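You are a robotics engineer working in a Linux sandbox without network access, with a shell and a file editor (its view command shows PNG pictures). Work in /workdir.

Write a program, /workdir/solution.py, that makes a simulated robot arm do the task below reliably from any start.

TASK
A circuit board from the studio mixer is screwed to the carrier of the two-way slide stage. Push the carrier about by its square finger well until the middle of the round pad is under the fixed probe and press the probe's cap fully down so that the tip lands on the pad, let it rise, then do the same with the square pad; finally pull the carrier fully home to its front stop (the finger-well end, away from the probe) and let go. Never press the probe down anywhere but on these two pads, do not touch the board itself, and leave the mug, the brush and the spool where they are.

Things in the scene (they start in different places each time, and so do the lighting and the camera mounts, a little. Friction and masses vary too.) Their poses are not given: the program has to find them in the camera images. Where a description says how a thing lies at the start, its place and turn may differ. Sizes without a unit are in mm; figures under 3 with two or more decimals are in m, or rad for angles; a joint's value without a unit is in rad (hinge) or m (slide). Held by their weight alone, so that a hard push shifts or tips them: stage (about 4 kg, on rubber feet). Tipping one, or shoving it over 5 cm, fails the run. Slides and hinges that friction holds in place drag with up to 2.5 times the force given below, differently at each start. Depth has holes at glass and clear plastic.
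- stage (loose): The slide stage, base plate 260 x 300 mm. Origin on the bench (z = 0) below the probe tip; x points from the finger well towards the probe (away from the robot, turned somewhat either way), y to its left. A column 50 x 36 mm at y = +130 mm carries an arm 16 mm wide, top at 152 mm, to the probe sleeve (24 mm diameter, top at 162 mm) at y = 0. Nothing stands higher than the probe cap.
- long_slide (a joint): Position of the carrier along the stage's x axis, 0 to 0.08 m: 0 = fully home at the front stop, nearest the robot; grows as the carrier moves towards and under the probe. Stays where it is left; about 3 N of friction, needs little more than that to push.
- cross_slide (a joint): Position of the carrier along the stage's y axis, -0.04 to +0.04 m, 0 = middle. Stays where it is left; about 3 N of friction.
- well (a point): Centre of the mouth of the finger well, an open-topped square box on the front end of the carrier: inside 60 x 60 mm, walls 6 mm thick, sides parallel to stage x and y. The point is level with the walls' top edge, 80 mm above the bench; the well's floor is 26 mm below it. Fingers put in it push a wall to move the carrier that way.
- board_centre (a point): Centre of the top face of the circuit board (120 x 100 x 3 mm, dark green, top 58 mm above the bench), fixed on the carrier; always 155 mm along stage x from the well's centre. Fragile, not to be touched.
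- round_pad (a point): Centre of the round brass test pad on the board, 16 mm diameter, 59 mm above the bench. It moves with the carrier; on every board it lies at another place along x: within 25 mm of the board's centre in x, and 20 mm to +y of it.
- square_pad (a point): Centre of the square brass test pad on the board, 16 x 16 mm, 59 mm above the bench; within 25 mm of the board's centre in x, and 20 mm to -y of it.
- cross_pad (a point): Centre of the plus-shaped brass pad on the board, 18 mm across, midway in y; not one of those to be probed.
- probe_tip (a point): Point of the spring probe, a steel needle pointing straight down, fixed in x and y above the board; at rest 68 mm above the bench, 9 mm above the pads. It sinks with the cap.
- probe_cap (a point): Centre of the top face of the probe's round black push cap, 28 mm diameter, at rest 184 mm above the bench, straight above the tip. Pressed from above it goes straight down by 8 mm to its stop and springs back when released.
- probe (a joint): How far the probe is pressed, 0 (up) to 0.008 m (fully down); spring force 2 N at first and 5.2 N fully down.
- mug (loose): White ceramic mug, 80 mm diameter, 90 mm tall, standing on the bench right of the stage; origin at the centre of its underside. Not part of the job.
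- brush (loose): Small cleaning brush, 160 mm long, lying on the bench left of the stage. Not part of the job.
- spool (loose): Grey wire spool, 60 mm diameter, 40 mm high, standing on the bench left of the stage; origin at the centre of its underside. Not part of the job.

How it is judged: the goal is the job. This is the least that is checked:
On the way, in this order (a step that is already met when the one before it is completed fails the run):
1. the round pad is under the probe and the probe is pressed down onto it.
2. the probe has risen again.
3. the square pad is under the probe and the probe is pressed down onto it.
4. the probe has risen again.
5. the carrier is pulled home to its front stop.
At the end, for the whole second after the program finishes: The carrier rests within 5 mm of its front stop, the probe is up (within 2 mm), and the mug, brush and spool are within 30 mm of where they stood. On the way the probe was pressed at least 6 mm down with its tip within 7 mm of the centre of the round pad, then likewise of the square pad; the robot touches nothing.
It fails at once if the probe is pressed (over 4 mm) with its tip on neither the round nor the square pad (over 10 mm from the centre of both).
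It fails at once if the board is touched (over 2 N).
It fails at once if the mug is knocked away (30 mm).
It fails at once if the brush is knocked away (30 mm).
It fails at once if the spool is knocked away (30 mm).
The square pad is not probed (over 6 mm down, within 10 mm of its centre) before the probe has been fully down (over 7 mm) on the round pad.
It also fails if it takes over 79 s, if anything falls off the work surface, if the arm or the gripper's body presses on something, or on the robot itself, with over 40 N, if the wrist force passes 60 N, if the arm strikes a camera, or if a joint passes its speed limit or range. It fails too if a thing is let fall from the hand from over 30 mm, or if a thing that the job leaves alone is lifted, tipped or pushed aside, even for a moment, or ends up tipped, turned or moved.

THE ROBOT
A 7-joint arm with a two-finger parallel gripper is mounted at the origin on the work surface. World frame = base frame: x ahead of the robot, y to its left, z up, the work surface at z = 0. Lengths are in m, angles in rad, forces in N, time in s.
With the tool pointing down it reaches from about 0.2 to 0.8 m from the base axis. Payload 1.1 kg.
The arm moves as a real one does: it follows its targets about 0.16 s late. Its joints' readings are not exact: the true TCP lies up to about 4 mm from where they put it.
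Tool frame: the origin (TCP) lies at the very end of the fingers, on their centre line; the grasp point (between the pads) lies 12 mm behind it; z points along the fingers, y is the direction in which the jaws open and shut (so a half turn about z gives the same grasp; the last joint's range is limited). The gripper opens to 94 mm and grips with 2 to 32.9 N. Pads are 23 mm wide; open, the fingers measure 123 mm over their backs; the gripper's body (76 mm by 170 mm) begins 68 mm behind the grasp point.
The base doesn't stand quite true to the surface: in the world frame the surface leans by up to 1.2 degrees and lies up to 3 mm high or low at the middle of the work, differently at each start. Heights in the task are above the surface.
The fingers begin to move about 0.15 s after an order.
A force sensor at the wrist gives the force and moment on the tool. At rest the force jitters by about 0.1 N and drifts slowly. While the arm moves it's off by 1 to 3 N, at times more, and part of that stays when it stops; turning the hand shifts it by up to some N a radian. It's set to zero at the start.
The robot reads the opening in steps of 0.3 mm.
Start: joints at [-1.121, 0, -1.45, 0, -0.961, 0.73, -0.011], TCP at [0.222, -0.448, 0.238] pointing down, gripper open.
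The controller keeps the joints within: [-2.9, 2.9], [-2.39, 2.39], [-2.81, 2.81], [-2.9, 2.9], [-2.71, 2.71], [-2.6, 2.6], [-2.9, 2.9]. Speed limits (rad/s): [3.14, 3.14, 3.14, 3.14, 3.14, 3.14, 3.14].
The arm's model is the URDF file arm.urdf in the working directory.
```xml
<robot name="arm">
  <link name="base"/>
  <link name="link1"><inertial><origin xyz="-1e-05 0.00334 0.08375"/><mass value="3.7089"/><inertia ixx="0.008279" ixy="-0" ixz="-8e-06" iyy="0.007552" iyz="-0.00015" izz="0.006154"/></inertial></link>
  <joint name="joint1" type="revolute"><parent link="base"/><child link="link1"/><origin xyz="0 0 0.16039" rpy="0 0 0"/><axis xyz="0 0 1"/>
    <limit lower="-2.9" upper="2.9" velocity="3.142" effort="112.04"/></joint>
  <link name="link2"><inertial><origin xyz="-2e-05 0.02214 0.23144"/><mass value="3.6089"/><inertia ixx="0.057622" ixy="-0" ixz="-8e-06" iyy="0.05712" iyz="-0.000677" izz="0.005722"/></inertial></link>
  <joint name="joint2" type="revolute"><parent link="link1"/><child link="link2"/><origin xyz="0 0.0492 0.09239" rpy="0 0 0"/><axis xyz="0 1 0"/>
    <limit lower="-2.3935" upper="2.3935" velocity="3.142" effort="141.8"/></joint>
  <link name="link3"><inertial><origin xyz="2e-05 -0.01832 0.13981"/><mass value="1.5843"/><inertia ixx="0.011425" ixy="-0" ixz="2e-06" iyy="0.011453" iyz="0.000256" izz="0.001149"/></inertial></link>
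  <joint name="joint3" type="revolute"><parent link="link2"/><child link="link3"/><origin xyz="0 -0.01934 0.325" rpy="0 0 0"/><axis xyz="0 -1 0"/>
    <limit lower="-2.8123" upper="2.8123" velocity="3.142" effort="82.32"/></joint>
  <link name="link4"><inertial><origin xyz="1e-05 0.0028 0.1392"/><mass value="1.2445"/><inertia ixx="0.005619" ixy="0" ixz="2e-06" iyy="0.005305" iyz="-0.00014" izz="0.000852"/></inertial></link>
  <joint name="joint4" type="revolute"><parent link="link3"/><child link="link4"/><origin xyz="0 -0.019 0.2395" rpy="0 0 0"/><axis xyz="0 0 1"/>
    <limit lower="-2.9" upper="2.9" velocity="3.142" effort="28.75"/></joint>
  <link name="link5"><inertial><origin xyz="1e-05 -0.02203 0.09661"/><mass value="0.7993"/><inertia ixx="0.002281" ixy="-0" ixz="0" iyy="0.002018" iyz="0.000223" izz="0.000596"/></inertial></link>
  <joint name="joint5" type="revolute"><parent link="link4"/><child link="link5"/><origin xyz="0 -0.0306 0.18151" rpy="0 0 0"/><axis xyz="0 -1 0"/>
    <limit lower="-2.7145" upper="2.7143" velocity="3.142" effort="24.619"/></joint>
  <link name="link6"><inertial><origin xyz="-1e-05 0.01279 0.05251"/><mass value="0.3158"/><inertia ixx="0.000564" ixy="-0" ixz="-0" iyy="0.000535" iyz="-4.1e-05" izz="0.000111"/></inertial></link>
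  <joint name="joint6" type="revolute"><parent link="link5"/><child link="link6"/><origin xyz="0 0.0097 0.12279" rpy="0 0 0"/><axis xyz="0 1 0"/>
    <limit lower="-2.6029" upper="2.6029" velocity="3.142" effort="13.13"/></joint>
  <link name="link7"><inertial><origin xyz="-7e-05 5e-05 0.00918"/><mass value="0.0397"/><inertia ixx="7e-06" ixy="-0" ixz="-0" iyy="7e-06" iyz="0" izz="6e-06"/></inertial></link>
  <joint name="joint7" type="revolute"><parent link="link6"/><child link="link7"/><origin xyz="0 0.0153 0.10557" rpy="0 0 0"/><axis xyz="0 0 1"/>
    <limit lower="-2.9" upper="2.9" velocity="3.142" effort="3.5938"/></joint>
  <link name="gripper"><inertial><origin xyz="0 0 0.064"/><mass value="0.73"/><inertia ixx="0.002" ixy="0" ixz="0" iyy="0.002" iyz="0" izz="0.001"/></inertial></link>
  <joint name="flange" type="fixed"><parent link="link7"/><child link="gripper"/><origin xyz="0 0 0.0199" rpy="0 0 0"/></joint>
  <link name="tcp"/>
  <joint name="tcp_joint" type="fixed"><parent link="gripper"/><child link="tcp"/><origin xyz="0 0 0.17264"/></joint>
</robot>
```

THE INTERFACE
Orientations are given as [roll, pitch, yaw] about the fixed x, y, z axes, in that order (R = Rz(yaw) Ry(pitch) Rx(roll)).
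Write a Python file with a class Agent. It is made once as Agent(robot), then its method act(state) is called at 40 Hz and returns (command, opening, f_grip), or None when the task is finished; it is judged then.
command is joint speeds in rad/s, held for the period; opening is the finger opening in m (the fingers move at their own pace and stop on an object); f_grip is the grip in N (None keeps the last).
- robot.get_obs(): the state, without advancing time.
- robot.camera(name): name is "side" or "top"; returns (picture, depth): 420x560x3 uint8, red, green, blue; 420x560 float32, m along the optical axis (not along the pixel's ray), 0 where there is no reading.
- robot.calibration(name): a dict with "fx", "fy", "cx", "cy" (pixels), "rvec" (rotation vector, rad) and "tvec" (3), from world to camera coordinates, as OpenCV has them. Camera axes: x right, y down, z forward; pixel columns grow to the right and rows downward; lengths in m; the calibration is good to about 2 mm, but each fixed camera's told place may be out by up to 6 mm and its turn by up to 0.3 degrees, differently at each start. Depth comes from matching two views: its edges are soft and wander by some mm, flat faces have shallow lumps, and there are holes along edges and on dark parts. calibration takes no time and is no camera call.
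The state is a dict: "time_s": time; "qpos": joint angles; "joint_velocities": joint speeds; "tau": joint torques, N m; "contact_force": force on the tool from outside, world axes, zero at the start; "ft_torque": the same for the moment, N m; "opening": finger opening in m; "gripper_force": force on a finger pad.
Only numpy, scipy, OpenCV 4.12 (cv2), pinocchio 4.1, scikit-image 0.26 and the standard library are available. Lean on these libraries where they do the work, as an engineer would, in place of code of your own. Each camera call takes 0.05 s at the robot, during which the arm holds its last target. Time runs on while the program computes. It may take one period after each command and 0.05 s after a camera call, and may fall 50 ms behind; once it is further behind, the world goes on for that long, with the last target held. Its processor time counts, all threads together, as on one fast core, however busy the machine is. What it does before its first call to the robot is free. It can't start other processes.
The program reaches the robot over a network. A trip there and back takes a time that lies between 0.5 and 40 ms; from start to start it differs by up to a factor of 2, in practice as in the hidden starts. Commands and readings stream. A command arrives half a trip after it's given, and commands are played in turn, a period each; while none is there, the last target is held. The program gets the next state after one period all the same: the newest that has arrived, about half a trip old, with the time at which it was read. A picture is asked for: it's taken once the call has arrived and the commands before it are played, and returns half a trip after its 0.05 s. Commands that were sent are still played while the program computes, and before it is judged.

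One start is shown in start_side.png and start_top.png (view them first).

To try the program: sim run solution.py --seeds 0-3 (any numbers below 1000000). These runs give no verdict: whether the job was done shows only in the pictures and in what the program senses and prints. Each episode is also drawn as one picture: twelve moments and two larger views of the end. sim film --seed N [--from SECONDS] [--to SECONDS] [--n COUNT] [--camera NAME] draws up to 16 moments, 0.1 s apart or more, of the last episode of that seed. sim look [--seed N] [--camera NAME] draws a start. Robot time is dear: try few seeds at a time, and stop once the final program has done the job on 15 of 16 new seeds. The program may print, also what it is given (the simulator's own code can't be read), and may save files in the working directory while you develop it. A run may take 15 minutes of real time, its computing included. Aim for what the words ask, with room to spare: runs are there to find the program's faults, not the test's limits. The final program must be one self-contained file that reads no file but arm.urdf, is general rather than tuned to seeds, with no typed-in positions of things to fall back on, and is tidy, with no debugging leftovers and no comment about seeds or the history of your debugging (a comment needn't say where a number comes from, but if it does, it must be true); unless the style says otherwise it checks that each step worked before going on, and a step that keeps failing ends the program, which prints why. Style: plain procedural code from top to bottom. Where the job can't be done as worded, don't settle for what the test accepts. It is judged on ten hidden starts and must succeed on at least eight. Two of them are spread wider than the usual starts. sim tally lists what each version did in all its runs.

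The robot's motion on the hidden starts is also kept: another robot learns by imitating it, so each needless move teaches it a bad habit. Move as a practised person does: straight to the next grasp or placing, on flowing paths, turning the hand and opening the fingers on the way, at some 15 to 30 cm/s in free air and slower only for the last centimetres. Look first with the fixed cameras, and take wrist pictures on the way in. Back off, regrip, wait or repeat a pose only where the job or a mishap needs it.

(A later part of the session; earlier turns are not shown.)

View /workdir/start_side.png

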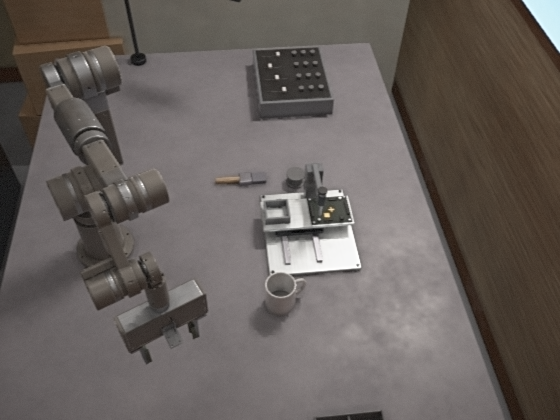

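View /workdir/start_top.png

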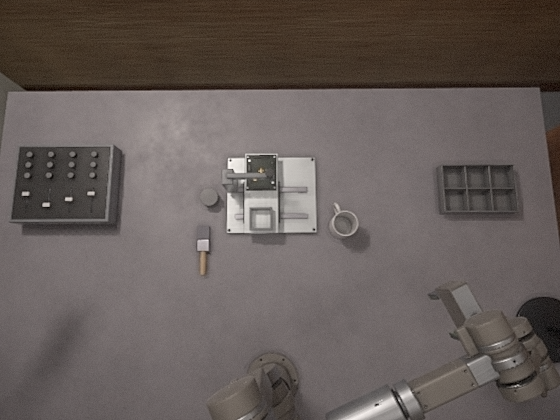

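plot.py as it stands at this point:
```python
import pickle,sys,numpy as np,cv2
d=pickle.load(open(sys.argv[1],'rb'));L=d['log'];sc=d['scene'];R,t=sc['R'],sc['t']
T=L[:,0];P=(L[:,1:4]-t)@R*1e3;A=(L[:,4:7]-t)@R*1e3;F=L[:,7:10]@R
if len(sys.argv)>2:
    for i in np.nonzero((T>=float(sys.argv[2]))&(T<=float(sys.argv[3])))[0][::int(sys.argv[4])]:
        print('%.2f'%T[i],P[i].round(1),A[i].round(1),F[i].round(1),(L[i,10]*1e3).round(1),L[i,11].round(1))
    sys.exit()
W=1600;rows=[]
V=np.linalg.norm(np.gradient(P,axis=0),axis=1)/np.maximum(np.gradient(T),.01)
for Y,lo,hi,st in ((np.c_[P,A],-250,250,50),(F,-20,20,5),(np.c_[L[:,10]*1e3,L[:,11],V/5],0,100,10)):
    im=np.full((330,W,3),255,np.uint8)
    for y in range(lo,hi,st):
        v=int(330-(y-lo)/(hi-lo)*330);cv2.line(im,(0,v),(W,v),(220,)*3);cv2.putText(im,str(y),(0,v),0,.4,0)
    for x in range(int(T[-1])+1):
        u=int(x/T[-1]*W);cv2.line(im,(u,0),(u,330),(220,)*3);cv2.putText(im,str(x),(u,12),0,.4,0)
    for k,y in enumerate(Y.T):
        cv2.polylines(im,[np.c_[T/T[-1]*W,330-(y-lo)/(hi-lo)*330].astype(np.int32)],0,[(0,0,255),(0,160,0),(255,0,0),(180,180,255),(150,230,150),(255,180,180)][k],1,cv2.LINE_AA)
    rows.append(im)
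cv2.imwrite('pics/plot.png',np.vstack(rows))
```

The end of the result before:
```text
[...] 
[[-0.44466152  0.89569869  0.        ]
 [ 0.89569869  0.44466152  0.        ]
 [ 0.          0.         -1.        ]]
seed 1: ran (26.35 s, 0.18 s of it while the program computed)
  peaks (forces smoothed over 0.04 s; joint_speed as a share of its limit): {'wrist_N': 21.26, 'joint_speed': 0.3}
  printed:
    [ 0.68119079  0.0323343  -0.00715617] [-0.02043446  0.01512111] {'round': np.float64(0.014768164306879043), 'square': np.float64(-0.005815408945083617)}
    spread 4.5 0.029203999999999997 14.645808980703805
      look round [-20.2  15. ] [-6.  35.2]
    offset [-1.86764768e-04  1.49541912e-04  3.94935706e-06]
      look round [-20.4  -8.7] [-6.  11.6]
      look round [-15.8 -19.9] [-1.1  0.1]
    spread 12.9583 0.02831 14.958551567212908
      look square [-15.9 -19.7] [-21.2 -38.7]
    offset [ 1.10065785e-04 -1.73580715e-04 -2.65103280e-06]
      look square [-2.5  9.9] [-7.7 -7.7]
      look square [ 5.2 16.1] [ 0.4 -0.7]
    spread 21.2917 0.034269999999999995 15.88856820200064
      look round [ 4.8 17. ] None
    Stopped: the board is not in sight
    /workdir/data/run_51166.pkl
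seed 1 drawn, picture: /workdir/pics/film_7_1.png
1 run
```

```bash
cd /workdir; python plot.py data/run_51166.pkl; python plot.py data/run_51166.pkl 2.5 13 4
```

View /workdir/pics/plot.png

View /workdir/pics/film_7_1.png

```text
2.50 [-226.7  -70.3  198.7] [-199.2  -26.5  187.2] [1.3 1.4 0.1] 0.6 0.0
2.60 [-212.6  -47.1  194.1] [-187.9   -6.7  171.6] [0.8 1.6 0.4] 0.6 0.0
2.70 [-200.5  -25.3  184.2] [-180.     7.   148.8] [0.8 0.9 1.2] 0.6 0.0
2.80 [-189.3   -7.4  167.6] [-176.3   13.5  123.1] [0.7 1.4 0.7] 0.6 0.0
2.90 [-179.     5.1  148.3] [-175.4   15.1  102.7] [1.1 2.  0.4] 0.6 0.0
3.00 [-175.8   11.6  124.4] [-175.4   15.1   90.2] [ 0.5  1.2 -0.3] 0.6 0.0
3.10 [-175.8   13.7  103.9] [-175.4   15.1   82.8] [ 0.8  1.2 -0.7] 0.6 0.0
3.20 [-175.6   14.3   91.2] [-175.4   15.1   75.8] [ 1.6  1.2 -0.5] 0.6 0.0
3.30 [-174.7   14.6   83.1] [-175.4   15.1   68.9] [ 0.7  0.9 -0. ] 0.6 0.0
3.40 [-174.4   14.8   75.9] [-175.4   15.1   65.3] [1.1 0.9 0.5] 0.6 0.0
3.50 [-174.7   14.9   69.5] [-175.4   15.1   65. ] [ 1.2  1.5 -0.7] 0.6 0.0
3.60 [-175.    15.    66.5] [-175.4   15.1   65. ] [ 1.4  1.3 -0.6] 0.6 0.0
3.70 [-174.6   15.1   66.1] [-175.4   15.1   65. ] [ 1.2  1.2 -0.3] 4.8 0.0
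3.80 [-174.4   15.2   66.1] [-175.4   15.1   65. ] [ 1.4  1.4 -0.3] 22.6 0.0
3.90 [-173.7   15.3   66.2] [-175.4   15.1   65. ] [ 1.5 -0.1 -0. ] 29.2 14.7
4.00 [-173.7   15.3   66.2] [-175.4   15.1   65. ] [ 1.7 -0.  -0.1] 29.2 14.6
4.10 [-173.7   15.3   66.2] [-175.4   15.1   65. ] [ 1.5 -0.2 -0.3] 29.2 14.6
4.20 [-173.7   15.3   66.2] [-175.4   15.1   65. ] [ 1.6 -0.2 -0.2] 29.2 14.6
4.30 [-173.7   15.3   66.2] [-175.4   15.1   65. ] [ 1.4 -0.1 -0.1] 29.2 14.6
4.40 [-173.7   15.3   66.2] [-175.4   15.1   65. ] [ 1.6 -0.3 -0. ] 29.2 14.6
4.50 [-173.7   15.3   66.2] [-175.4   15.1   65. ] [ 1.8 -0.   0.2] 29.2 14.6
4.65 [-173.7   15.3   66.2] [-175.    13.3   65. ] [ 1.6 -0.4  0. ] 29.2 14.6
4.75 [-173.7   15.3   66. ] [-173.7    5.3   65. ] [2.2 0.3 4.1] 29.2 14.8
4.85 [-173.5   14.7   65.9] [-172.    -4.6   65. ] [4.9 5.7 5. ] 30.1 14.0
4.95 [-172.7   10.9   65.3] [-170.4  -14.2   65. ] [ 2.1  8.9 12.3] 34.9 27.6
5.05 [-172.7    2.3   65.2] [-169.4  -19.7   65. ] [-1.3  9.5 15.8] 34.9 28.0
5.15 [-172.6   -5.8   65.2] [-169.4  -20.1   65. ] [-4.1  8.5 19.1] 34.9 28.5
5.25 [-172.    -9.9   65.2] [-169.4  -20.1   65. ] [-4.1  8.5 18.1] 34.9 28.6
5.35 [-171.9  -11.    65.3] [-169.4  -20.1   65. ] [-3.9  8.5 18.4] 34.9 28.6
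5.45 [-171.9  -11.2   65.3] [-169.4  -20.1   65. ] [-4.1  8.4 18.4] 34.9 28.6
5.55 [-171.9  -11.2   65.3] [-169.4  -20.1   65. ] [-4.   8.6 18.5] 34.9 28.6
5.70 [-171.9  -11.2   65.3] [-169.   -20.9   65. ] [-3.8  8.6 18.5] 34.9 28.6
5.80 [-171.9  -11.3   65.3] [-166.   -26.6   65. ] [-4.   9.5 18.6] 34.9 28.6
5.90 [-171.1  -13.6   65.3] [-163.5  -31.3   65. ] [-4.7  9.9 18.5] 34.9 29.0
6.00 [-169.   -18.4   65.3] [-163.3  -31.7   65. ] [-4.9  8.1 19.4] 34.9 29.1
6.10 [-167.7  -21.5   65.3] [-163.3  -31.7   65. ] [-4.2  8.5 19.6] 34.9 29.1
6.20 [-167.1  -22.4   65.3] [-163.3  -31.7   65. ] [-4.2  8.7 19.1] 34.9 29.2
6.30 [-167.1  -22.5   65.3] [-163.3  -31.7   65. ] [-4.1  8.5 18.8] 34.9 29.2
6.40 [-167.1  -22.6   65.3] [-163.3  -31.7   65. ] [-4.3  8.4 18.9] 34.9 29.2
6.56 [-167.1  -22.6   65.3] [-163.3  -31.7   65. ] [-4.   8.2 18.8] 34.9 29.2
6.66 [-167.1  -22.6   65.3] [-163.3  -31.7   65. ] [-4.4  8.5 18.7] 34.9 29.2
6.76 [-167.1  -22.6   65.3] [-163.3  -31.7   65. ] [-3.9  8.7 18.3] 34.9 23.3
6.86 [-167.5  -23.6   63.5] [-163.3  -31.7   65. ] [ 1.   2.2 -0.6] 22.1 0.0
6.96 [-167.2  -26.4   62.7] [-163.4  -31.7   65.9] [0.9 1.7 0. ] 4.5 0.0
7.06 [-166.9  -28.7   62.7] [-163.5  -31.7   72.9] [ 1.4  1.1 -0.2] 0.6 0.0
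7.16 [-165.7  -30.1   63.8] [-163.8  -31.6   87.9] [ 1.   1.6 -0.9] 0.6 0.0
7.26 [-165.1  -30.8   71.9] [-164.2  -31.5  110.8] [ 1.   0.8 -1.3] 0.6 0.0
7.36 [-164.8  -31.2   90.9] [-164.7  -31.4  138.5] [-0.1  0.8 -0.3] 0.6 0.0
7.46 [-163.7  -31.3  117.5] [-163.6  -31.   166.4] [1.5 0.9 0.7] 0.6 0.0
7.56 [-163.   -31.2  145.9] [-155.4  -29.3  191.7] [ 0.6  0.7 -0.3] 0.6 0.0
7.66 [-159.3  -31.1  173.6] [-138.5  -26.   208.9] [-0.   0.4 -0.8] 0.6 0.0
7.76 [-148.1  -31.1  200.9] [-113.6  -21.2  217.5] [0.6 0.  2. ] 0.6 0.0
7.86 [-131.3  -30.   217.7] [-86.2 -16.1 219. ] [-0.1  0.9  0.3] 0.6 0.0
7.96 [-106.5  -26.3  224.7] [-58.7 -10.9 219. ] [1.3 1.5 0.7] 0.6 0.0
8.06 [-80.  -21.7 226. ] [-32.3  -5.9 219. ] [0.  2.5 0.1] 0.6 0.0
8.16 [-53.2 -17.  225.9] [-12.8  -2.2 216.5] [ 1.9  1.  -0.3] 0.6 0.0
8.26 [-28.8 -12.7 224.8] [ -2.6  -0.3 206.6] [1.1 0.7 0.2] 0.6 0.0
8.36 [-11.4  -9.7 219.4] [ -0.2   0.2 196.7] [1.3 0.9 0.3] 0.6 0.0
8.46 [ -3.5  -7.8 209.4] [-1.000e-01  2.000e-01  1.934e+02] [ 1.5  1.  -0. ] 0.6 0.0
8.56 [ -1.1  -5.4 202.5] [-1.000e-01  2.000e-01  1.919e+02] [ 0.9  1.1 -0.5] 0.6 0.0
8.66 [  1.5  -3.  200.9] [-1.000e-01  2.000e-01  1.904e+02] [0.8 1.1 0.1] 0.6 0.0
8.76 [  1.7  -1.4 198.1] [-1.000e-01  2.000e-01  1.889e+02] [1.3 1.2 0.2] 0.6 0.0
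8.86 [  1.   -0.6 194.3] [-1.000e-01  2.000e-01  1.874e+02] [0.8 0.8 0.3] 0.6 0.0
8.96 [  0.7  -0.2 191.1] [-1.000e-01  2.000e-01  1.859e+02] [ 0.6  1.3 -0.2] 0.6 0.0
9.06 [  0.5  -0.  188.8] [-1.000e-01  2.000e-01  1.844e+02] [ 1.3  1.  -0.1] 0.6 0.0
9.16 [  0.5   0.  187.4] [-1.000e-01  2.000e-01  1.829e+02] [0.6 0.6 2.3] 0.6 1.0
9.26 [  0.5  -0.  186. ] [-1.000e-01  2.000e-01  1.814e+02] [0.4 1.  2.9] 0.6 1.3
9.36 [  0.5  -0.  184.3] [-1.000e-01  2.000e-01  1.799e+02] [0.1 0.8 3.3] 0.6 1.6
9.46 [  0.5  -0.  182.7] [-1.000e-01  2.000e-01  1.784e+02] [0.1 0.9 3.5] 0.6 1.9
9.56 [  0.5  -0.  181.2] [-1.000e-01  2.000e-01  1.769e+02] [0.2 1.  4.8] 0.6 2.2
9.66 [  0.6  -0.  180.3] [-1.000e-01  2.000e-01  1.761e+02] [-2.   0.8 12.1] 0.6 5.9
9.76 [  0.6  -0.  180.3] [-1.000e-01  2.000e-01  1.761e+02] [-3.3  0.9 15. ] 0.6 7.3
9.86 [  0.7  -0.  180.2] [-1.000e-01  2.000e-01  1.761e+02] [-3.9  1.1 15.8] 0.6 7.7
9.96 [  0.7  -0.  180.2] [-1.000e-01  2.000e-01  1.761e+02] [-4.   0.9 16.2] 0.6 7.8
10.06 [  0.7  -0.  180.2] [-1.000e-01  2.000e-01  1.762e+02] [-4.1  0.9 16. ] 0.6 7.8
10.16 [  0.7  -0.  180.2] [-1.000e-01  2.000e-01  1.795e+02] [-3.9  0.7 16. ] 0.6 7.8
10.26 [  0.7  -0.  180.2] [-1.000e-01  2.000e-01  1.905e+02] [-3.9  1.1 15.9] 0.6 7.8
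10.36 [  0.5  -0.  180.9] [-3.000e+00 -2.000e-01  2.053e+02] [2.7 1.  3.3] 0.6 2.1
10.46 [  0.   -0.  188.1] [-14.   -1.4 212.2] [3.4 1.5 1.5] 0.6 0.6
10.56 [ -6.5  -0.3 197.8] [-34.   -3.8 212. ] [ 1.8  0.6 -0.9] 0.6 0.0
10.66 [-17.4  -0.7 208.4] [-60.6  -6.9 210.5] [1.8 0.9 0.9] 0.6 0.0
10.76 [-38.6  -1.6 210. ] [-88.3 -10.1 208.5] [ 1.1  1.6 -0.6] 0.6 0.0
10.86 [-65.1  -2.7 209.2] [-115.4  -13.2  202.9] [1.  1.8 0.5] 0.6 0.0
10.96 [-92.2  -4.6 207. ] [-139.5  -16.   190.5] [1.2 1.7 1.7] 0.6 0.0
11.06 [-117.9   -7.7  200.1] [-156.7  -18.   171.7] [-0.2  1.2  1. ] 0.6 0.0
11.16 [-139.5  -10.4  186.7] [-166.9  -19.2  147. ] [0.8 1.  0.2] 0.6 0.0
11.26 [-154.9  -12.4  166.6] [-170.6  -19.7  121. ] [1.4 1.5 1. ] 0.6 0.0
11.36 [-166.3  -13.6  141.3] [-170.9  -19.7  101.7] [ 1.   1.4 -0. ] 0.6 0.0
11.46 [-169.8  -14.   120.4] [-170.9  -19.7   90.3] [ 1.1  1.1 -0.1] 0.6 0.0
11.56 [-169.9  -14.6  104.3] [-170.9  -19.7   83.1] [ 0.9  1.2 -0.2] 0.6 0.0
11.66 [-170.   -16.2   92.4] [-170.9  -19.7   76.1] [ 0.9  0.6 -0.1] 0.6 0.0
11.76 [-169.7  -17.7   83.8] [-170.9  -19.7   69.1] [1.5 1.1 0. ] 0.6 0.0
11.86 [-169.7  -18.8   76.2] [-170.9  -19.7   65.2] [0.9 1.  0.4] 0.6 0.0
11.96 [-170.2  -19.3   69.6] [-170.9  -19.7   65. ] [1.4 1.  0.2] 0.6 0.0
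12.06 [-170.5  -19.6   66.5] [-170.9  -19.7   65. ] [1.1 1.1 0.2] 0.6 0.0
12.16 [-170.1  -19.7   66.1] [-170.9  -19.7   65. ] [1.3 1.1 0.2] 4.8 0.0
12.26 [-169.9  -19.8   66.1] [-170.9  -19.7   65. ] [1.1 1.3 0.3] 22.6 0.0
12.36 [-169.2  -19.8   66.2] [-170.9  -19.7   65. ] [ 2.1 -0.  -0. ] 28.3 14.7
12.46 [-169.2  -19.8   66.2] [-170.9  -19.7   65. ] [ 1.8 -0.4 -0.1] 28.3 14.7
12.56 [-169.2  -19.8   66.2] [-170.9  -19.7   65. ] [ 2.1 -0.3 -0.2] 28.3 14.7
12.66 [-169.2  -19.8   66.2] [-170.9  -19.7   65. ] [ 1.7 -0.3 -0.1] 28.3 14.7
12.76 [-169.2  -19.8   66.2] [-170.9  -19.7   65. ] [ 2.  -0.  -0.1] 28.3 14.7
12.86 [-169.2  -19.8   66.2] [-170.9  -19.7   65. ] [ 1.8 -0.2  0.2] 28.3 14.7
12.96 [-169.3  -19.8   66.1] [-170.9  -19.7   65. ] [ 3.1 -0.3  1.8] 28.3 15.0
```

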